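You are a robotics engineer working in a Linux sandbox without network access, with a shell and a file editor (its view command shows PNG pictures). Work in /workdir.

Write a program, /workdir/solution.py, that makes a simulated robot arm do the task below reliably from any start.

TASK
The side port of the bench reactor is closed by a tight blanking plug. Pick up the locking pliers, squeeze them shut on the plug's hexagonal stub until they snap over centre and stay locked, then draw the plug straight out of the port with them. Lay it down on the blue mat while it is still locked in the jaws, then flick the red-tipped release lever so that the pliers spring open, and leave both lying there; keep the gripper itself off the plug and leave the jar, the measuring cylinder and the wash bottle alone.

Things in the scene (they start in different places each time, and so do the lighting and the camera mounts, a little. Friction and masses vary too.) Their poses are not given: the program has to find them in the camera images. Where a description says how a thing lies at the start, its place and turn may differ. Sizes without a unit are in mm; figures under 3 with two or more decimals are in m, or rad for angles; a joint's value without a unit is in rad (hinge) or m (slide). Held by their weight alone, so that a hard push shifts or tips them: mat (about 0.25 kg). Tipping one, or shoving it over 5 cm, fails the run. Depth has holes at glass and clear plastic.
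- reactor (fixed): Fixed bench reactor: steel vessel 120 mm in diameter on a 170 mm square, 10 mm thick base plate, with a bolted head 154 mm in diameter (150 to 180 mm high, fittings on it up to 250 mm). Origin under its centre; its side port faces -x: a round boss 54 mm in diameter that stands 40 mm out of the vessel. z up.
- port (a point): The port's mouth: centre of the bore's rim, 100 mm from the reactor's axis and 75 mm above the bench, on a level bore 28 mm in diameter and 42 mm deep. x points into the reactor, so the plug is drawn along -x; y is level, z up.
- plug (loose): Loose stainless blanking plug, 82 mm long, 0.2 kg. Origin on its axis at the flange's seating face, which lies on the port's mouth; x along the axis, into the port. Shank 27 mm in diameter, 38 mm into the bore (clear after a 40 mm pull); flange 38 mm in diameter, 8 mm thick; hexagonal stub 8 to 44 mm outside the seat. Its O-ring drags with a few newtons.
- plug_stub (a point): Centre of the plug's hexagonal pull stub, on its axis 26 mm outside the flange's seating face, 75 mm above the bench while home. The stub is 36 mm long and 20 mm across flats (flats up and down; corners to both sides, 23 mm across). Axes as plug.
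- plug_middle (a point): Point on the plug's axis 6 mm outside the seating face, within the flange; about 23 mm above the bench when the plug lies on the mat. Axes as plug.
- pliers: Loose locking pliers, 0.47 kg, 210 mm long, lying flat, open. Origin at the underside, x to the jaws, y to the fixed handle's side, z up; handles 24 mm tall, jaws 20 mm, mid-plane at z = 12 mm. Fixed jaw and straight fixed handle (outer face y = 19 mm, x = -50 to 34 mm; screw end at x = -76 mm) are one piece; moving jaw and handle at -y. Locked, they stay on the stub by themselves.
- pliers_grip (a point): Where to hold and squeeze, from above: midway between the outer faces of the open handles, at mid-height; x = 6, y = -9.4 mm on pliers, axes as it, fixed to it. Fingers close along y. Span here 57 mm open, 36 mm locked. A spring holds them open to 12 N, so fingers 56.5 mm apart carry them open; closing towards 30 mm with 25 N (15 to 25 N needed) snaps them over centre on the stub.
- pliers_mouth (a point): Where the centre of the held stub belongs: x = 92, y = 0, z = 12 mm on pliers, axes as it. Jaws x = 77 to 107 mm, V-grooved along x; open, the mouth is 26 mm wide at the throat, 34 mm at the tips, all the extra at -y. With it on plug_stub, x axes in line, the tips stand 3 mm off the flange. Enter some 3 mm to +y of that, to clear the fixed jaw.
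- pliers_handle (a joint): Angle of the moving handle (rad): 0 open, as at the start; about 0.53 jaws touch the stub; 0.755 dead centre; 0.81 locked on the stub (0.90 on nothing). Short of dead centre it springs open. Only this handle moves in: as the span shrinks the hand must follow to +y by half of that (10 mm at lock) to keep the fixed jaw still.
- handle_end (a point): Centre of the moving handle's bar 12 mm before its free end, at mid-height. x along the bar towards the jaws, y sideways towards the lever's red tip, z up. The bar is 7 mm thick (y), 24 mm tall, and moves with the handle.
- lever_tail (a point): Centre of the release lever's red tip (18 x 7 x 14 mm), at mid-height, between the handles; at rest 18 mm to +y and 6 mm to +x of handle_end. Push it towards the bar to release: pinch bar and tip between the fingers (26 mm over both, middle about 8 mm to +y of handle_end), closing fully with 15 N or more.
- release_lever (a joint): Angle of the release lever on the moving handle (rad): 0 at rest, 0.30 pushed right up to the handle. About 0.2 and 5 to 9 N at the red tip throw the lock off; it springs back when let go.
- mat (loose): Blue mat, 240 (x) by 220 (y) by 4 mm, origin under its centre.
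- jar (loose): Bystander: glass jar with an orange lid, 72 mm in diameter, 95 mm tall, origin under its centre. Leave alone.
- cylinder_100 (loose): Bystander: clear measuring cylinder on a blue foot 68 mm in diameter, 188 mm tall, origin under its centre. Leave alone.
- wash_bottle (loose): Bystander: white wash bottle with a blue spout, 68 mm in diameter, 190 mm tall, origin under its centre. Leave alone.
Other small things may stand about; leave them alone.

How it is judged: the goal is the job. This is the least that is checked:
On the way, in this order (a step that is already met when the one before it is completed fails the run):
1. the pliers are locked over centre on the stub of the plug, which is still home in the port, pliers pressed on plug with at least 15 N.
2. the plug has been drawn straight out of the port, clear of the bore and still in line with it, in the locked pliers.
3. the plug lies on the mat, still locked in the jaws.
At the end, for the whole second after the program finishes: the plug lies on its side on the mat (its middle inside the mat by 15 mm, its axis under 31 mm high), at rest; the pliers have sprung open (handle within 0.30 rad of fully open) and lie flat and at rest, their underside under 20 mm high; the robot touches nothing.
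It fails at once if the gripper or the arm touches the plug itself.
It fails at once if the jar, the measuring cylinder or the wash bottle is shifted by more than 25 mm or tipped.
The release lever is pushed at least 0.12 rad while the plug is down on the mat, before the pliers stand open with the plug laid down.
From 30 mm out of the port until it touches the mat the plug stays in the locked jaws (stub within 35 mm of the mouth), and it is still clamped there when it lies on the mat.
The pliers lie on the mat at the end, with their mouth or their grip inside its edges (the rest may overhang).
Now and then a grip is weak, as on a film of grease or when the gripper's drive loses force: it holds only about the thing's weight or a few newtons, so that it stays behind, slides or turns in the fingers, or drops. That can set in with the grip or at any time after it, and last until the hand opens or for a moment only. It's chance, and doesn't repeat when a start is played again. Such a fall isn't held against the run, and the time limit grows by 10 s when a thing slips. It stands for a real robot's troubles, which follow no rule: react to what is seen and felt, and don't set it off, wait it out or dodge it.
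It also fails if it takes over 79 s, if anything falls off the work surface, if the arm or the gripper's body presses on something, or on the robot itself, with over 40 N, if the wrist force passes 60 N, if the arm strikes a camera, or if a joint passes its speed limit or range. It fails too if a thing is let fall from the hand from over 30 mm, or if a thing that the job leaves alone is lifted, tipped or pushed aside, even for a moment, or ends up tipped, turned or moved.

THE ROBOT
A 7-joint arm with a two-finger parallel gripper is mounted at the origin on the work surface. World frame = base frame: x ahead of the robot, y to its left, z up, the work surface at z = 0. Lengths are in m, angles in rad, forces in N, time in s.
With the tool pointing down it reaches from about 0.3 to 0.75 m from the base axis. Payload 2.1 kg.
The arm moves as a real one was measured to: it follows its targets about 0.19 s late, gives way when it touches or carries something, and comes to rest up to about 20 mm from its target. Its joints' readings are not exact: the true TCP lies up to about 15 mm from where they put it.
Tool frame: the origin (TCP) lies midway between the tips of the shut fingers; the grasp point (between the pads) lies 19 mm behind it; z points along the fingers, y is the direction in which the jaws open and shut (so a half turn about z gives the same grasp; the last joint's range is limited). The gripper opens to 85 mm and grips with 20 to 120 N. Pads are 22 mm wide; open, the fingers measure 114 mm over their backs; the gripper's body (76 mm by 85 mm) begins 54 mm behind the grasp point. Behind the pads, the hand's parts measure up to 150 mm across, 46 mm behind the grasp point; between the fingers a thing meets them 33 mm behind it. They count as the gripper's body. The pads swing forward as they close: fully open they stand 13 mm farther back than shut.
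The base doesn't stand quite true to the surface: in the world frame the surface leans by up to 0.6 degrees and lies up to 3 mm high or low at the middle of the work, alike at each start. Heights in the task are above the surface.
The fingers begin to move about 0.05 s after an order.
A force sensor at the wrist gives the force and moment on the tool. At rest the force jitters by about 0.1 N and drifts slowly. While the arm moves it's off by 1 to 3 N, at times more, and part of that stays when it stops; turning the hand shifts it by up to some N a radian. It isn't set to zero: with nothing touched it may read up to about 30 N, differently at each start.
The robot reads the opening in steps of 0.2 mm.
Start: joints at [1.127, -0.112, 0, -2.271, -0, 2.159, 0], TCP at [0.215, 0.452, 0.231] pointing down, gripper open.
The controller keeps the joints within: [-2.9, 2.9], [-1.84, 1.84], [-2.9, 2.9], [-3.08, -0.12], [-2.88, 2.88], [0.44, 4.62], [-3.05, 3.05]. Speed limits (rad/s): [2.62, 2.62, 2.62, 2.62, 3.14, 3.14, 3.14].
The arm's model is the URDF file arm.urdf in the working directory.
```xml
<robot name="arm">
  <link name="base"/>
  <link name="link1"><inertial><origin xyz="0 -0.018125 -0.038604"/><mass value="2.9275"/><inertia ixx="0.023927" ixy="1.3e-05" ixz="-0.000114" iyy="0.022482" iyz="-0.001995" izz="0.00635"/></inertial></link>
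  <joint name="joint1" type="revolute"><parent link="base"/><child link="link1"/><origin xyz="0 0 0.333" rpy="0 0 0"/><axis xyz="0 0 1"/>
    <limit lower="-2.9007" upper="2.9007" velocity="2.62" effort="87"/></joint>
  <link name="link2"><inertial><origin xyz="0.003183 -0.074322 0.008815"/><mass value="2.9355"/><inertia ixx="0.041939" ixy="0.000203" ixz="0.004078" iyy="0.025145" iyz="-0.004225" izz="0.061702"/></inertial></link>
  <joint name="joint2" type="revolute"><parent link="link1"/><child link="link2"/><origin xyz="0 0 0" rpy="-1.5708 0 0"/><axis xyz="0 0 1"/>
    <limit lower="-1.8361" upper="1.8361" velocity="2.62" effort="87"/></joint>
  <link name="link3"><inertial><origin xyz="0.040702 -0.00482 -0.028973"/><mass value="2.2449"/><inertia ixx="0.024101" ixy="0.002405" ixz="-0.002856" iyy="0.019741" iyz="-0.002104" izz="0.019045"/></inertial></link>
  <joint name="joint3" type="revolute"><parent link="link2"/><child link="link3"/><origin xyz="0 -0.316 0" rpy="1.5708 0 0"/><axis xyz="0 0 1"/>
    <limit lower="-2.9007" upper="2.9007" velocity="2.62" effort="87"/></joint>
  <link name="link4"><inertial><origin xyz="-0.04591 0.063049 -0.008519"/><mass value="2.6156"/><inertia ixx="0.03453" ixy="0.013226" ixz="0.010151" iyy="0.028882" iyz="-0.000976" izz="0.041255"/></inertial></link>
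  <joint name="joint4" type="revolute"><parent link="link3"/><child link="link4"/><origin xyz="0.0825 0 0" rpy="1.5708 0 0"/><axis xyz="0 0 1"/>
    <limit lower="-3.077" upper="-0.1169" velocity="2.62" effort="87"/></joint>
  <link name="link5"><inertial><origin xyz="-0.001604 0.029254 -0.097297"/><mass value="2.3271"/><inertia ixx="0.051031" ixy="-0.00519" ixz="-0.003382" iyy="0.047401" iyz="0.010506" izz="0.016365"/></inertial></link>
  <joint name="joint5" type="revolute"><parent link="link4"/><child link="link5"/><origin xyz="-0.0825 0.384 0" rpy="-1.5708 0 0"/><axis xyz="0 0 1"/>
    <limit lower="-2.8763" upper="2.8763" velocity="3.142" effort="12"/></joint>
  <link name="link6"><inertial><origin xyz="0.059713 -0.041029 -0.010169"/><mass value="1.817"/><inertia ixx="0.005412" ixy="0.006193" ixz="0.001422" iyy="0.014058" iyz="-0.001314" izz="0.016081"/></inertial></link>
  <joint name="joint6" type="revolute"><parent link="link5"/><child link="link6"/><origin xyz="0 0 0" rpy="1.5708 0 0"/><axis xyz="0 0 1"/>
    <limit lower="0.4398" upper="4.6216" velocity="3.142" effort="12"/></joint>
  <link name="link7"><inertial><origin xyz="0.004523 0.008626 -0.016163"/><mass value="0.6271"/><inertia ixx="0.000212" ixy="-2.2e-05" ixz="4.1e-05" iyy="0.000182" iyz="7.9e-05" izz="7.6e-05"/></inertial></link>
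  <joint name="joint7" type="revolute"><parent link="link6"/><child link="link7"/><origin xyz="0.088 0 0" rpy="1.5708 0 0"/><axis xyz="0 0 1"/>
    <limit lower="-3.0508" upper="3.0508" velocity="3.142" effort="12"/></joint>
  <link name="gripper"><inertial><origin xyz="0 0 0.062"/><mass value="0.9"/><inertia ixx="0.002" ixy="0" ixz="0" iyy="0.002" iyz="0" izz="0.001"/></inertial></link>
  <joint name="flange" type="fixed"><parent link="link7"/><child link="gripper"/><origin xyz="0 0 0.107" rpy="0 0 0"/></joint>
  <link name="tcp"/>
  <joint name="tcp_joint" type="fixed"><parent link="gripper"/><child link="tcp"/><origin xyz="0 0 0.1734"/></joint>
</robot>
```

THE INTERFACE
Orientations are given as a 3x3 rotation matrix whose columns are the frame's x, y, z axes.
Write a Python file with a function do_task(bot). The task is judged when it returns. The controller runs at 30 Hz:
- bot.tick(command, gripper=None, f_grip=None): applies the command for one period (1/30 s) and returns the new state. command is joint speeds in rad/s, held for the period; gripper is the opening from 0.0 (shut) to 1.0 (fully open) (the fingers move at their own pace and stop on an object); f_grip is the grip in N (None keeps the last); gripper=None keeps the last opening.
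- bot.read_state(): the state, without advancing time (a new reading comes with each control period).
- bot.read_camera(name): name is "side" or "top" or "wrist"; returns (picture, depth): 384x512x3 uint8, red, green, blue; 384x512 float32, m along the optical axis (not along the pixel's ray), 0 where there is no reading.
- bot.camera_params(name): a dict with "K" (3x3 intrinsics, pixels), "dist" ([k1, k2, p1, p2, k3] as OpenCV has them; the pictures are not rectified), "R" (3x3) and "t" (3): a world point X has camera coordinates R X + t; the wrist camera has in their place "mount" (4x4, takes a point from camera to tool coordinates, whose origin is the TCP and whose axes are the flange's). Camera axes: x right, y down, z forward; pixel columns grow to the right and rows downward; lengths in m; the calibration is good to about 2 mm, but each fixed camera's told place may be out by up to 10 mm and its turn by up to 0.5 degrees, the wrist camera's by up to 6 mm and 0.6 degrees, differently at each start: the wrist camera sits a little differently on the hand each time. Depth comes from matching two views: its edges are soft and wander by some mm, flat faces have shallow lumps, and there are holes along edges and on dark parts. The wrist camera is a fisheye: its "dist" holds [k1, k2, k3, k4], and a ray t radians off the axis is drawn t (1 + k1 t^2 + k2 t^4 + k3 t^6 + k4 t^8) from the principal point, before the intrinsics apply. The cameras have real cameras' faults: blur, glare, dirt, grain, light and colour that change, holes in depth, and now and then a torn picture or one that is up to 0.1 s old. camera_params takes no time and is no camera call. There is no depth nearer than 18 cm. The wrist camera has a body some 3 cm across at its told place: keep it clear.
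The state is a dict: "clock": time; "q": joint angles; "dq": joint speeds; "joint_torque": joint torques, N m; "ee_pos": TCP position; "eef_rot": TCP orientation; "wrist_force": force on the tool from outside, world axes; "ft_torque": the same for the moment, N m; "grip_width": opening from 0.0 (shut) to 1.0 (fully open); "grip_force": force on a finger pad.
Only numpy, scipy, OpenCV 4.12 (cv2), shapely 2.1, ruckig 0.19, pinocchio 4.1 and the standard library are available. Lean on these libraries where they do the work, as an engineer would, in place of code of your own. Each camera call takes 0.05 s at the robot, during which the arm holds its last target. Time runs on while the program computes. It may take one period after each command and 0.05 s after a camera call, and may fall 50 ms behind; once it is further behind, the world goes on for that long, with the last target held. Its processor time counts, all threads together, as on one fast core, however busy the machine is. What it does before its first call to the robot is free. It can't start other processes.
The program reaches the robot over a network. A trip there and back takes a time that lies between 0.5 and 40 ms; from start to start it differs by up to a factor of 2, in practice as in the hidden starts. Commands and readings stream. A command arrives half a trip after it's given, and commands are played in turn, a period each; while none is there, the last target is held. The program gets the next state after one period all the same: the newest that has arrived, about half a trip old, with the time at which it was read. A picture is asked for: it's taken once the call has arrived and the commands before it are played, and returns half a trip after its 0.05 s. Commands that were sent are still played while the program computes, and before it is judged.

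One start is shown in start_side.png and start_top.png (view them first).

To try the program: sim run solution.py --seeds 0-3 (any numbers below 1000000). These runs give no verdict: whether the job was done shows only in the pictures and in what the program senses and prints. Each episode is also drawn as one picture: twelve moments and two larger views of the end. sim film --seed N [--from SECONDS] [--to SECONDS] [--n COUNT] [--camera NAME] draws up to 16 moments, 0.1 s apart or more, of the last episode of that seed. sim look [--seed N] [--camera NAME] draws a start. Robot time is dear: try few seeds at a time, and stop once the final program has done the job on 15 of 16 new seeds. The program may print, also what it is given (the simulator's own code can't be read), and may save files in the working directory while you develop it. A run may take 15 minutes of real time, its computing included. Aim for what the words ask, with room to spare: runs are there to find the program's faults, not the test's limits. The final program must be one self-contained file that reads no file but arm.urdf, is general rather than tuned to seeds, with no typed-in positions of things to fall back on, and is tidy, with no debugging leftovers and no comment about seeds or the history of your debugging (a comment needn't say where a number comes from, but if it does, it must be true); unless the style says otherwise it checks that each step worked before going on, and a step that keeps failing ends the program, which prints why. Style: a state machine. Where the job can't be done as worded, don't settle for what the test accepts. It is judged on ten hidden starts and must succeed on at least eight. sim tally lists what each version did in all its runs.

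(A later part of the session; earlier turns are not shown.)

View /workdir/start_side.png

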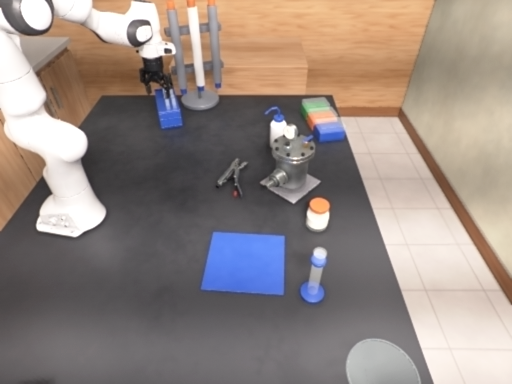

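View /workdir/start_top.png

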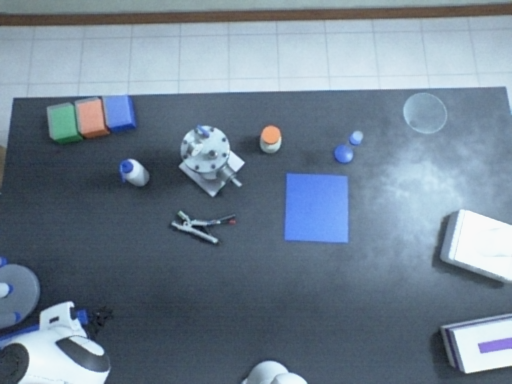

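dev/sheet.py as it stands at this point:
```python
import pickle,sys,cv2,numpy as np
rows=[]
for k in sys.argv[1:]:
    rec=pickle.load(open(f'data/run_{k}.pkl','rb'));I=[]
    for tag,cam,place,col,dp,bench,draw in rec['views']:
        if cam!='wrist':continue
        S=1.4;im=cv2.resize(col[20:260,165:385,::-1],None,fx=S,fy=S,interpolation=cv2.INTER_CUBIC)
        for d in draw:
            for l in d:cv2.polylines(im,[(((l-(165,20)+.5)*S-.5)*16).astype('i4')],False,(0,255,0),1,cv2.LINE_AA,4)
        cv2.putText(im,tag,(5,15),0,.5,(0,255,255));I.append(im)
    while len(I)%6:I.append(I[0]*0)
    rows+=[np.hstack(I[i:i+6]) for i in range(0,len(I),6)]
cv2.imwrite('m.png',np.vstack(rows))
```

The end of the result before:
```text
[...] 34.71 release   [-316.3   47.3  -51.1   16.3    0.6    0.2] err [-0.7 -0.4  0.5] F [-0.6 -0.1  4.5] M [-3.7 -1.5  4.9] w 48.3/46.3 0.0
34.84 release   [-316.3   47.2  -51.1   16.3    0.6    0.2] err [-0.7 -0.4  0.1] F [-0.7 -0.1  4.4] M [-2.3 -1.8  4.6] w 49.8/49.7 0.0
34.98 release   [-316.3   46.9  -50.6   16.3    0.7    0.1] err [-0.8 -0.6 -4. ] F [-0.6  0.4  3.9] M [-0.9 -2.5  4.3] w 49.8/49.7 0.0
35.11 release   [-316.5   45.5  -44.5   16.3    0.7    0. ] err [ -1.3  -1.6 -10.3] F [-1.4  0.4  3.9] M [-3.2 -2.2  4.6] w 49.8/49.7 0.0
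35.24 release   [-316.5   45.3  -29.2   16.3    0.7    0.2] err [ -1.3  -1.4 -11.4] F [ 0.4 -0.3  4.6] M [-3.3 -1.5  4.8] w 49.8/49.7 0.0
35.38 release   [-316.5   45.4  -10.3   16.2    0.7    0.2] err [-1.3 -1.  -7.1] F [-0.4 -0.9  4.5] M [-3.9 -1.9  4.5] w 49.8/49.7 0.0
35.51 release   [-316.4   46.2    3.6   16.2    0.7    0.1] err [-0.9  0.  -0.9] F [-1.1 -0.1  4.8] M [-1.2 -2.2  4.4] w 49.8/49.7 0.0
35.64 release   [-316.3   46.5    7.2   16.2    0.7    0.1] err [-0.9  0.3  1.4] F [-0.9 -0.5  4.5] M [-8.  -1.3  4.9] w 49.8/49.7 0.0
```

```bash
cd /workdir; sim run dev/dbg.py --seeds 2-7 > out1.txt; cut -c1-110 out1.txt | sed 's/^ *//'
```

```text
seed 2: ran (38.0 s, 0.72 s of it while the program computed)
peaks (forces smoothed over 0.04 s; joint_speed as a share of its limit): {'wrist_N': 7.17, 'joint_speed': 0
printed:
key 90957
0.0 s  survey   w 84.9 sq 0.0 F [ -0.4  -3.5 -13.7]
0.0 s  sight_port   w 84.9 sq 0.0 F [ -0.4  -3.5 -13.7]
outline [-7.5 -7.5  0. ] 0.55
edges PORT_EDGES [ 0.2  0.1 -0.7] 0.59
3.7 s  sight_pliers   w 84.9 sq 0.0 F [ -3.5  -0.9 -13.6]
outline [6.  1.5 0. ] 0.72
rest [-1.3  0.3  0. ]
edges OPEN_EDGES [-0.9  1.2 -0. ] 0.82
5.3 s  grasp   w 84.9 sq 0.0 F [ -3.6  -1.3 -13.6]
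edges OPEN_EDGES [0.6 0.3 0.5] 0.72
hold [-7.6  7.6 -1.   0.1  2.7 -0.1] 0.75
hold [-7.6  7.8 -1.   0.   3.4 -0.1] 0.73
10.2 s  line_up   w 58.3 sq 5.9 F [ -3.8  -1.2 -18.2]
hold [-8.4  7.6 -1.   0.1  4.3 -0.1] 0.66
edges OPEN_EDGES [ 0.1 -0.3 -0.3] 0.63
edges PORT_EDGES [-1.5  4.9  0.6] 0.40
13.2 s  enter   w 58.3 sq 5.9 F [ -3.5  -0.9 -18.2]
hold [-8.4  7.6 -0.4  0.1  3.6 -0. ] 0.71
16.1 s  lock   w 58.3 sq 5.9 F [ -3.5  -0.9 -18.2]
17.8 s  draw   w 36.3 sq 35.2 F [ -2.4  -2.2 -18.2]
edges LOCKED_EDGES [-0.9 -4.5  0.3] 0.72
hold [-8.3 -3.8 -5.8  0.7  2.6 -0. ] 0.74
hold [-8.6 -3.4 -5.8  0.7  4.  -0. ] 0.75
edges PLUG_EDGES [ 0.  -2.1 -0.6] 0.41
21.7 s  carry   w 34.4 sq 60.1 F [ -3.4  -0.9 -19.9]
edges MAT_EDGES [10.3 28.   1.2] 0.36
hold [-8.6 -3.4 -5.5  0.6  4.6  0. ] 0.69
24.8 s  put_down   w 34.4 sq 60.1 F [ -3.5  -1.2 -20.5]
27.6 s  sight_pliers   w 54.4 sq 0.0 F [ -3.5  -1.2 -13.1]
outline [0. 0. 0.] 0.72
outline [-3.  0.  2.] 0.75
rest [ 5.2 -1.6  0. ]
edges LOCKED_EDGES [ 0.3  0.4 -1.3] 0.78
29.0 s  release   w 84.9 sq 0.0 F [ -3.4  -0.9 -13.3]
35.1 s  inspect   w 49.7 sq 0.0 F [ -4.1  -1.3 -13.4]
outline [  8.  30. -20.] 0.69
outline [  8.  30. -20.] 0.33
36.6 s  done   w 84.9 sq 0.0 F [ -3.6  -0.8 -13.6]
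side_error -0.0023654966963854995 port [589.4  62.2   7.   37.9  -0.4  -1.3]
seed 3: ran (39.63 s, 0.72 s of it while the program computed)
peaks (forces smoothed over 0.04 s; joint_speed as a share of its limit): {'wrist_N': 8.28, 'joint_speed': 0
printed:
key 34248
0.0 s  survey   w 84.9 sq 0.0 F [ 4.5 -0.1  0.3]
0.0 s  sight_port   w 84.9 sq 0.0 F [ 4.5 -0.1  0.3]
outline [ 3. -6.  0.] 0.53
edges PORT_EDGES [-1.4  0.1  0.8] 0.64
3.8 s  sight_pliers   w 84.9 sq 0.0 F [ 1.7 -2.2  0.3]
outline [10.5  0.   4. ] 0.73
rest [-1.2  0.2 -0. ]
edges OPEN_EDGES [ 1.2  1.4 -1.6] 0.82
5.8 s  grasp   w 84.9 sq 0.0 F [ 2.2 -2.6  0.1]
edges OPEN_EDGES [ 2.2 -0.3  0.7] 0.77
hold [-6.   7.8 -0.9  1.   1.5 -0. ] 0.78
hold [-5.3  7.8 -1.   1.   1.6 -0. ] 0.75
10.7 s  line_up   w 58.0 sq 6.6 F [ 1.7 -2.8 -4.8]
hold [-5.2  7.7 -0.9  1.1  1.2 -0. ] 0.74
edges OPEN_EDGES [ 0.3 -0.8  0.7] 0.73
edges PORT_EDGES [2.4 3.6 0.3] 0.61
14.8 s  enter   w 58.0 sq 6.6 F [ 1.7 -2.3 -4.4]
hold [-4.9  7.5 -0.9  1.4 -0.6 -0. ] 0.73
17.9 s  lock   w 58.0 sq 6.6 F [ 1.9 -2.2 -4.5]
19.5 s  draw   w 37.2 sq 35.7 F [ 3.5 -3.7 -4.6]
edges LOCKED_EDGES [-1.4 -5.6  0.9] 0.77
hold [-5.1 -3.4 -5.1  2.7 -0.8  0. ] 0.77
hold [-5.  -3.3 -5.   2.9  0.6  0. ] 0.81
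edges PLUG_EDGES [-0.   3.6 -0.1] 0.42
23.5 s  carry   w 35.2 sq 60.8 F [ 2.1 -2.1 -6. ]
edges MAT_EDGES [7.2 0.2 0.8] 0.34
hold [-5.1 -3.5 -5.   3.   3.1  0. ] 0.74
26.1 s  put_down   w 35.2 sq 60.8 F [ 1.8 -1.9 -6.7]
29.3 s  sight_pliers   w 55.2 sq 0.0 F [ 1.9 -2.1  0.7]
outline [-3.  3.  0.] 0.75
outline [-0.  -1.5  0. ] 0.74
rest [ 5.1 -1.9  0. ]
edges LOCKED_EDGES [1.1 0.2 0.4] 0.80
30.6 s  release   w 84.9 sq 0.0 F [ 2.1 -2.5  0.3]
36.8 s  inspect   w 49.9 sq 0.0 F [ 1.9 -2.4  0.8]
outline [  4.   30.  -17.5] 0.70
outline [  4.   30.  -17.5] 0.32
38.2 s  done   w 84.9 sq 0.0 F [ 2.2 -2.3  0.5]
side_error -0.0014912836604508983 port [617.2 -19.9   7.6  51.1   0.3  -1. ]
seed 4: ran (38.43 s, 0.68 s of it while the program computed)
peaks (forces smoothed over 0.04 s; joint_speed as a share of its limit): {'wrist_N': 7.42, 'joint_speed': 0
printed:
key 4696
0.0 s  survey   w 84.9 sq 0.0 F [-11.   -0.9  -3.4]
0.0 s  sight_port   w 84.9 sq 0.0 F [-11.   -0.9  -3.4]
outline [  7.5 -13.5   2. ] 0.57
edges PORT_EDGES [ 0.2 -1.3  0.9] 0.69
4.0 s  sight_pliers   w 84.9 sq 0.0 F [-3.1  2.1 -3.6]
outline [6.  1.5 0. ] 0.71
rest [-1.1  0.4  0. ]
edges OPEN_EDGES [-1.3  0.4  0.3] 0.83
5.6 s  grasp   w 84.9 sq 0.0 F [-3.9  4.  -3.6]
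edges OPEN_EDGES [ 2.6  0.3 -0.1] 0.76
hold [-5.   8.7 -0.8 -0.5  1.7 -0.1] 0.77
hold [-5.1  8.6 -0.3 -0.6  2.  -0.1] 0.71
10.6 s  line_up   w 57.5 sq 6.5 F [-4.3  3.9 -8.6]
hold [-4.7  7.7 -0.8  0.4  0.7 -0. ] 0.65
edges OPEN_EDGES [ 0.1 -1.1  0.9] 0.65
edges PORT_EDGES [-1.8  3.3 -0. ] 0.65
13.2 s  enter   w 57.5 sq 6.5 F [-3.4  2.2 -8.1]
hold [-6.4  7.6 -0.9  0.7  1.8 -0. ] 0.68
16.2 s  lock   w 57.5 sq 6.5 F [-3.5  2.1 -8. ]
17.8 s  draw   w 37.8 sq 35.4 F [-2.3  1.  -8.5]
edges LOCKED_EDGES [-0.4 -4.9  0.9] 0.77
hold [-4.6 -3.  -3.9  1.7  0.3 -0. ] 0.77
hold [-4.3 -3.3 -3.9  2.3  0.8 -0. ] 0.76
edges PLUG_EDGES [-0.   2.5  0.1] 0.44
21.7 s  carry   w 36.0 sq 61.9 F [ -3.4   2.2 -10.1]
edges MAT_EDGES [-9.7  9.   1.7] 0.38
hold [-5.4 -3.2 -3.9  2.1  1.5 -0. ] 0.64
24.8 s  put_down   w 36.0 sq 61.9 F [ -3.3   1.9 -10.2]
28.0 s  sight_pliers   w 56.0 sq 0.0 F [-3.6  2.1 -2.8]
outline [-0.  0.  0.] 0.72
outline [-1.5  1.5  0. ] 0.76
rest [ 5.  -1.9 -0. ]
edges LOCKED_EDGES [-1.4 -0.7  0. ] 0.78
29.4 s  release   w 84.9 sq 0.0 F [-3.3  2.2 -3.4]
35.6 s  inspect   w 49.9 sq 0.0 F [-3.7  3.3 -3.2]
outline [  8.  30. -20.] 0.69
outline [  8.  30. -20.] 0.32
37.0 s  done   w 84.9 sq 0.0 F [-3.3  2.1 -3.7]
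side_error -0.0011359279988944967 port [651.4  58.1   1.8  38.9  -0.2  -1. ]
seed 5: ran (38.2 s, 0.74 s of it while the program computed)
peaks (forces smoothed over 0.04 s; joint_speed as a share of its limit): {'wrist_N': 8.01, 'joint_speed': 0
printed:
key 92958
0.0 s  survey   w 84.9 sq 0.0 F [  2.2 -11.2  -2.2]
0.0 s  sight_port   w 84.9 sq 0.0 F [  2.2 -11.2  -2.2]
outline [  7.5 -12.    2. ] 0.55
edges PORT_EDGES [ 0.6 -1.5 -0.8] 0.71
3.6 s  sight_pliers   w 84.9 sq 0.0 F [  3.4 -17.8  -2.1]
outline [7.5 4.5 0. ] 0.70
rest [-1.2  0.3  0. ]
edges OPEN_EDGES [-0.3  1.8  0.1] 0.78
5.3 s  grasp   w 84.9 sq 0.0 F [  3.6 -17.6  -2.2]
edges OPEN_EDGES [ 0.5 -2.  -0.3] 0.76
hold [-7.8  5.5 -0.9 -0.4  2.8  0. ] 0.78
hold [-6.7  5.5 -0.5  0.   2.5  0. ] 0.72
10.4 s  line_up   w 56.0 sq 7.4 F [  3.7 -17.7  -6.8]
hold [-7.1  6.5 -0.4 -0.6  2.  -0. ] 0.71
edges OPEN_EDGES [-0.   0.1 -0. ] 0.70
edges PORT_EDGES [-1.8  4.2 -0.6] 0.67
13.1 s  enter   w 56.0 sq 7.4 F [  3.4 -17.8  -6.7]
hold [-7.2  6.3 -0.4 -0.5  2.3  0.1] 0.72
16.1 s  lock   w 56.0 sq 7.4 F [  3.3 -17.9  -6.8]
17.7 s  draw   w 38.7 sq 36.1 F [  4.4 -20.1  -7.3]
edges LOCKED_EDGES [-0.7 -6.2  1.4] 0.78
hold [-5.7 -4.2 -3.7  1.9  0.3  0. ] 0.79
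hold [-6.2 -4.4 -3.7  2.2  1.7  0. ] 0.79
edges PLUG_EDGES [-0.   1.5  0.6] 0.47
21.6 s  carry   w 37.2 sq 61.9 F [  3.7 -17.8  -9. ]
edges MAT_EDGES [  9.2 -10.8   0.9] 0.37
hold [-6.5 -4.2 -3.3  2.   2.4  0.1] 0.73
24.7 s  put_down   w 37.2 sq 62.0 F [  3.2 -18.   -9.9]
27.8 s  sight_pliers   w 57.2 sq 0.0 F [  3.1 -18.   -1.5]
outline [-0.  0.  0.] 0.73
outline [-1.5  0.   0. ] 0.73
rest [ 5.3 -1.6  0. ]
edges LOCKED_EDGES [-0.4 -1.   1. ] 0.79
29.2 s  release   w 84.9 sq 0.0 F [  3.3 -18.1  -2.3]
35.4 s  inspect   w 49.9 sq 0.0 F [  4.1 -17.7  -1.9]
outline [  6.  28. -20.] 0.67
outline [4.  8.  7.5] 0.31
36.8 s  done   w 84.9 sq 0.0 F [  3.4 -18.2  -2. ]
side_error -0.0028901879033988095 port [623.1  69.1   4.3  42.6  -0.3  -1.2]
seed 6: ran (38.13 s, 0.71 s of it while the program computed)
peaks (forces smoothed over 0.04 s; joint_speed as a share of its limit): {'wrist_N': 9.23, 'joint_speed': 0
printed:
key 15656
0.0 s  survey   w 84.9 sq 0.0 F [-5.  12.6  1.4]
0.0 s  sight_port   w 84.9 sq 0.0 F [-5.  12.6  1.4]
outline [  4.5 -13.5   2. ] 0.57
edges PORT_EDGES [-0.9 -0.4 -0.3] 0.65
3.8 s  sight_pliers   w 84.9 sq 0.0 F [-10.7   4.2   1.7]
outline [ 9. -3.  2.] 0.72
rest [-1.3  0.2 -0. ]
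edges OPEN_EDGES [ 0.2  2.2 -0.9] 0.80
5.8 s  grasp   w 84.9 sq 0.0 F [-7.   2.9  1.9]
edges OPEN_EDGES [ 2.7 -1.4  0.2] 0.78
hold [-4.4  7.5 -0.7  0.1  0.6 -0. ] 0.78
hold [-5.   6.5 -0.3  0.8  1.9  0.2] 0.74
10.7 s  line_up   w 58.0 sq 6.2 F [-7.   2.9 -3. ]
hold [-4.6  7.5 -0.7  0.1  1.  -0. ] 0.61
edges OPEN_EDGES [ 0.1 -0.9  0.5] 0.60
edges PORT_EDGES [-1.7  3.1  0.2] 0.63
13.7 s  enter   w 58.0 sq 6.3 F [-10.6   4.2  -3.1]
hold [-5.8  6.7 -0.2  0.6  2.5  0.1] 0.63
16.6 s  lock   w 58.0 sq 6.3 F [-10.5   4.2  -2.8]
18.2 s  draw   w 36.3 sq 35.3 F [-9.3  3.1 -3.1]
edges LOCKED_EDGES [-0.9 -4.9  0.9] 0.74
hold [-4.6 -4.4 -5.   1.8  0.2  0. ] 0.74
hold [-4.8 -4.4 -4.6  2.   2.4  0. ] 0.73
edges PLUG_EDGES [-0.   2.3  0.2] 0.39
22.2 s  carry   w 34.4 sq 59.6 F [-10.5   4.5  -4.4]
edges MAT_EDGES [ 5.5  6.8 -0.5] 0.30
hold [-5.2 -4.4 -5.1  2.   2.7  0. ] 0.66
24.9 s  put_down   w 34.4 sq 59.6 F [-10.5   4.3  -5.1]
27.7 s  sight_pliers   w 54.4 sq 0.0 F [-10.2   4.3   2. ]
outline [-0.  3.  0.] 0.71
outline [-1.5 -1.5  0. ] 0.74
rest [ 5.2 -1.7 -0. ]
edges LOCKED_EDGES [-2.3  0.5  0.3] 0.74
29.1 s  release   w 84.9 sq 0.0 F [-10.5   4.5   1.5]
35.2 s  inspect   w 49.7 sq 0.0 F [-9.2  3.8  2.2]
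outline [  6.   30.  -17.5] 0.71
outline [  6.  30. -20.] 0.33
36.7 s  done   w 84.9 sq 0.0 F [-10.4   4.2   1.6]
side_error -0.0024730834961980835 port [630.1  -9.8  10.5  45.9   0.2  -1.1]
seed 7: ran (37.96 s, 0.71 s of it while the program computed)
peaks (forces smoothed over 0.04 s; joint_speed as a share of its limit): {'wrist_N': 7.83, 'joint_speed': 0
printed:
key 17784
0.0 s  survey   w 84.9 sq 0.0 F [ 2.6 -8.9  1. ]
0.0 s  sight_port   w 84.9 sq 0.0 F [ 2.6 -8.9  1. ]
outline [ 1.5 -9.   2. ] 0.55
edges PORT_EDGES [ 0.4 -0.7 -0.7] 0.54
3.9 s  sight_pliers   w 84.9 sq 0.0 F [ -3.1 -10.5   0.9]
outline [9.  4.5 2. ] 0.74
rest [-1.1  0.4  0. ]
edges OPEN_EDGES [-1.3  0.4 -0.2] 0.78
5.5 s  grasp   w 84.9 sq 0.0 F [ -3.1 -10.9   1. ]
edges OPEN_EDGES [2.5 0.7 0.3] 0.75
hold [-5.   9.8 -1.1  0.4  1.   0. ] 0.76
hold [-6.1  9.8 -1.1  0.5  3.1  0. ] 0.73
10.5 s  line_up   w 58.0 sq 6.6 F [ -3.2 -10.6  -3.9]
hold [-4.4  9.8 -1.1  0.4  1.6  0. ] 0.71
edges OPEN_EDGES [ 0.1 -0.2  0.3] 0.70
edges PORT_EDGES [-1.   4.3  0.4] 0.41
13.1 s  enter   w 58.0 sq 6.6 F [ -3.1 -10.3  -3.5]
hold [-6.1  9.6 -0.6  0.9  2.9  0.1] 0.69
16.1 s  lock   w 58.0 sq 6.6 F [ -3.1 -10.5  -3.6]
17.7 s  draw   w 37.0 sq 35.3 F [ -1.8 -12.3  -3.8]
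edges LOCKED_EDGES [-1.6 -5.6  0.8] 0.71
hold [-5.2 -1.2 -5.2  2.   2.   0.1] 0.72
hold [-5.8 -1.7 -5.3  2.6  3.8  0.1] 0.78
edges PLUG_EDGES [-0.   3.3  0.3] 0.39
21.7 s  carry   w 35.0 sq 60.0 F [ -3.1 -10.6  -5.6]
edges MAT_EDGES [  6.2 -11.7   4. ] 0.33
hold [-6.  -1.7 -4.9  2.7  4.6  0.2] 0.70
24.8 s  put_down   w 35.0 sq 60.0 F [ -3.3 -10.8  -6. ]
27.6 s  sight_pliers   w 55.0 sq 0.0 F [ -3.2 -10.3   1.5]
outline [-3. -0.  0.] 0.70
outline [-0.  0.  0.] 0.73
rest [ 5.2 -1.8  0. ]
edges LOCKED_EDGES [-0.3  0.1  0.6] 0.75
29.0 s  release   w 84.9 sq 0.0 F [ -3.  -10.7   1.1]
35.1 s  inspect   w 49.7 sq 0.0 F [ -2.7 -11.4   1.8]
outline [  6.   30.  -17.5] 0.68
outline [  4.   30.  -17.5] 0.33
36.6 s  done   w 84.9 sq 0.0 F [ -3.1 -10.7   1.1]
side_error -4.26686523473975e-05 port [628.5  68.5   7.7  41.7   0.1  -1.2]
seed 2 drawn, picture: /workdir/pics/film_23_2.png
seed 3 drawn, picture: /workdir/pics/film_23_3.png
seed 4 drawn, picture: /workdir/pics/film_23_4.png
seed 5 drawn, picture: /workdir/pics/film_23_5.png
seed 6 drawn, picture: /workdir/pics/film_23_6.png
seed 7 drawn, picture: /workdir/pics/film_23_7.png
6 run
```

```bash
cd /workdir; python3 dev/sheet.py 90957 17784 34248
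```

View /workdir/m.png

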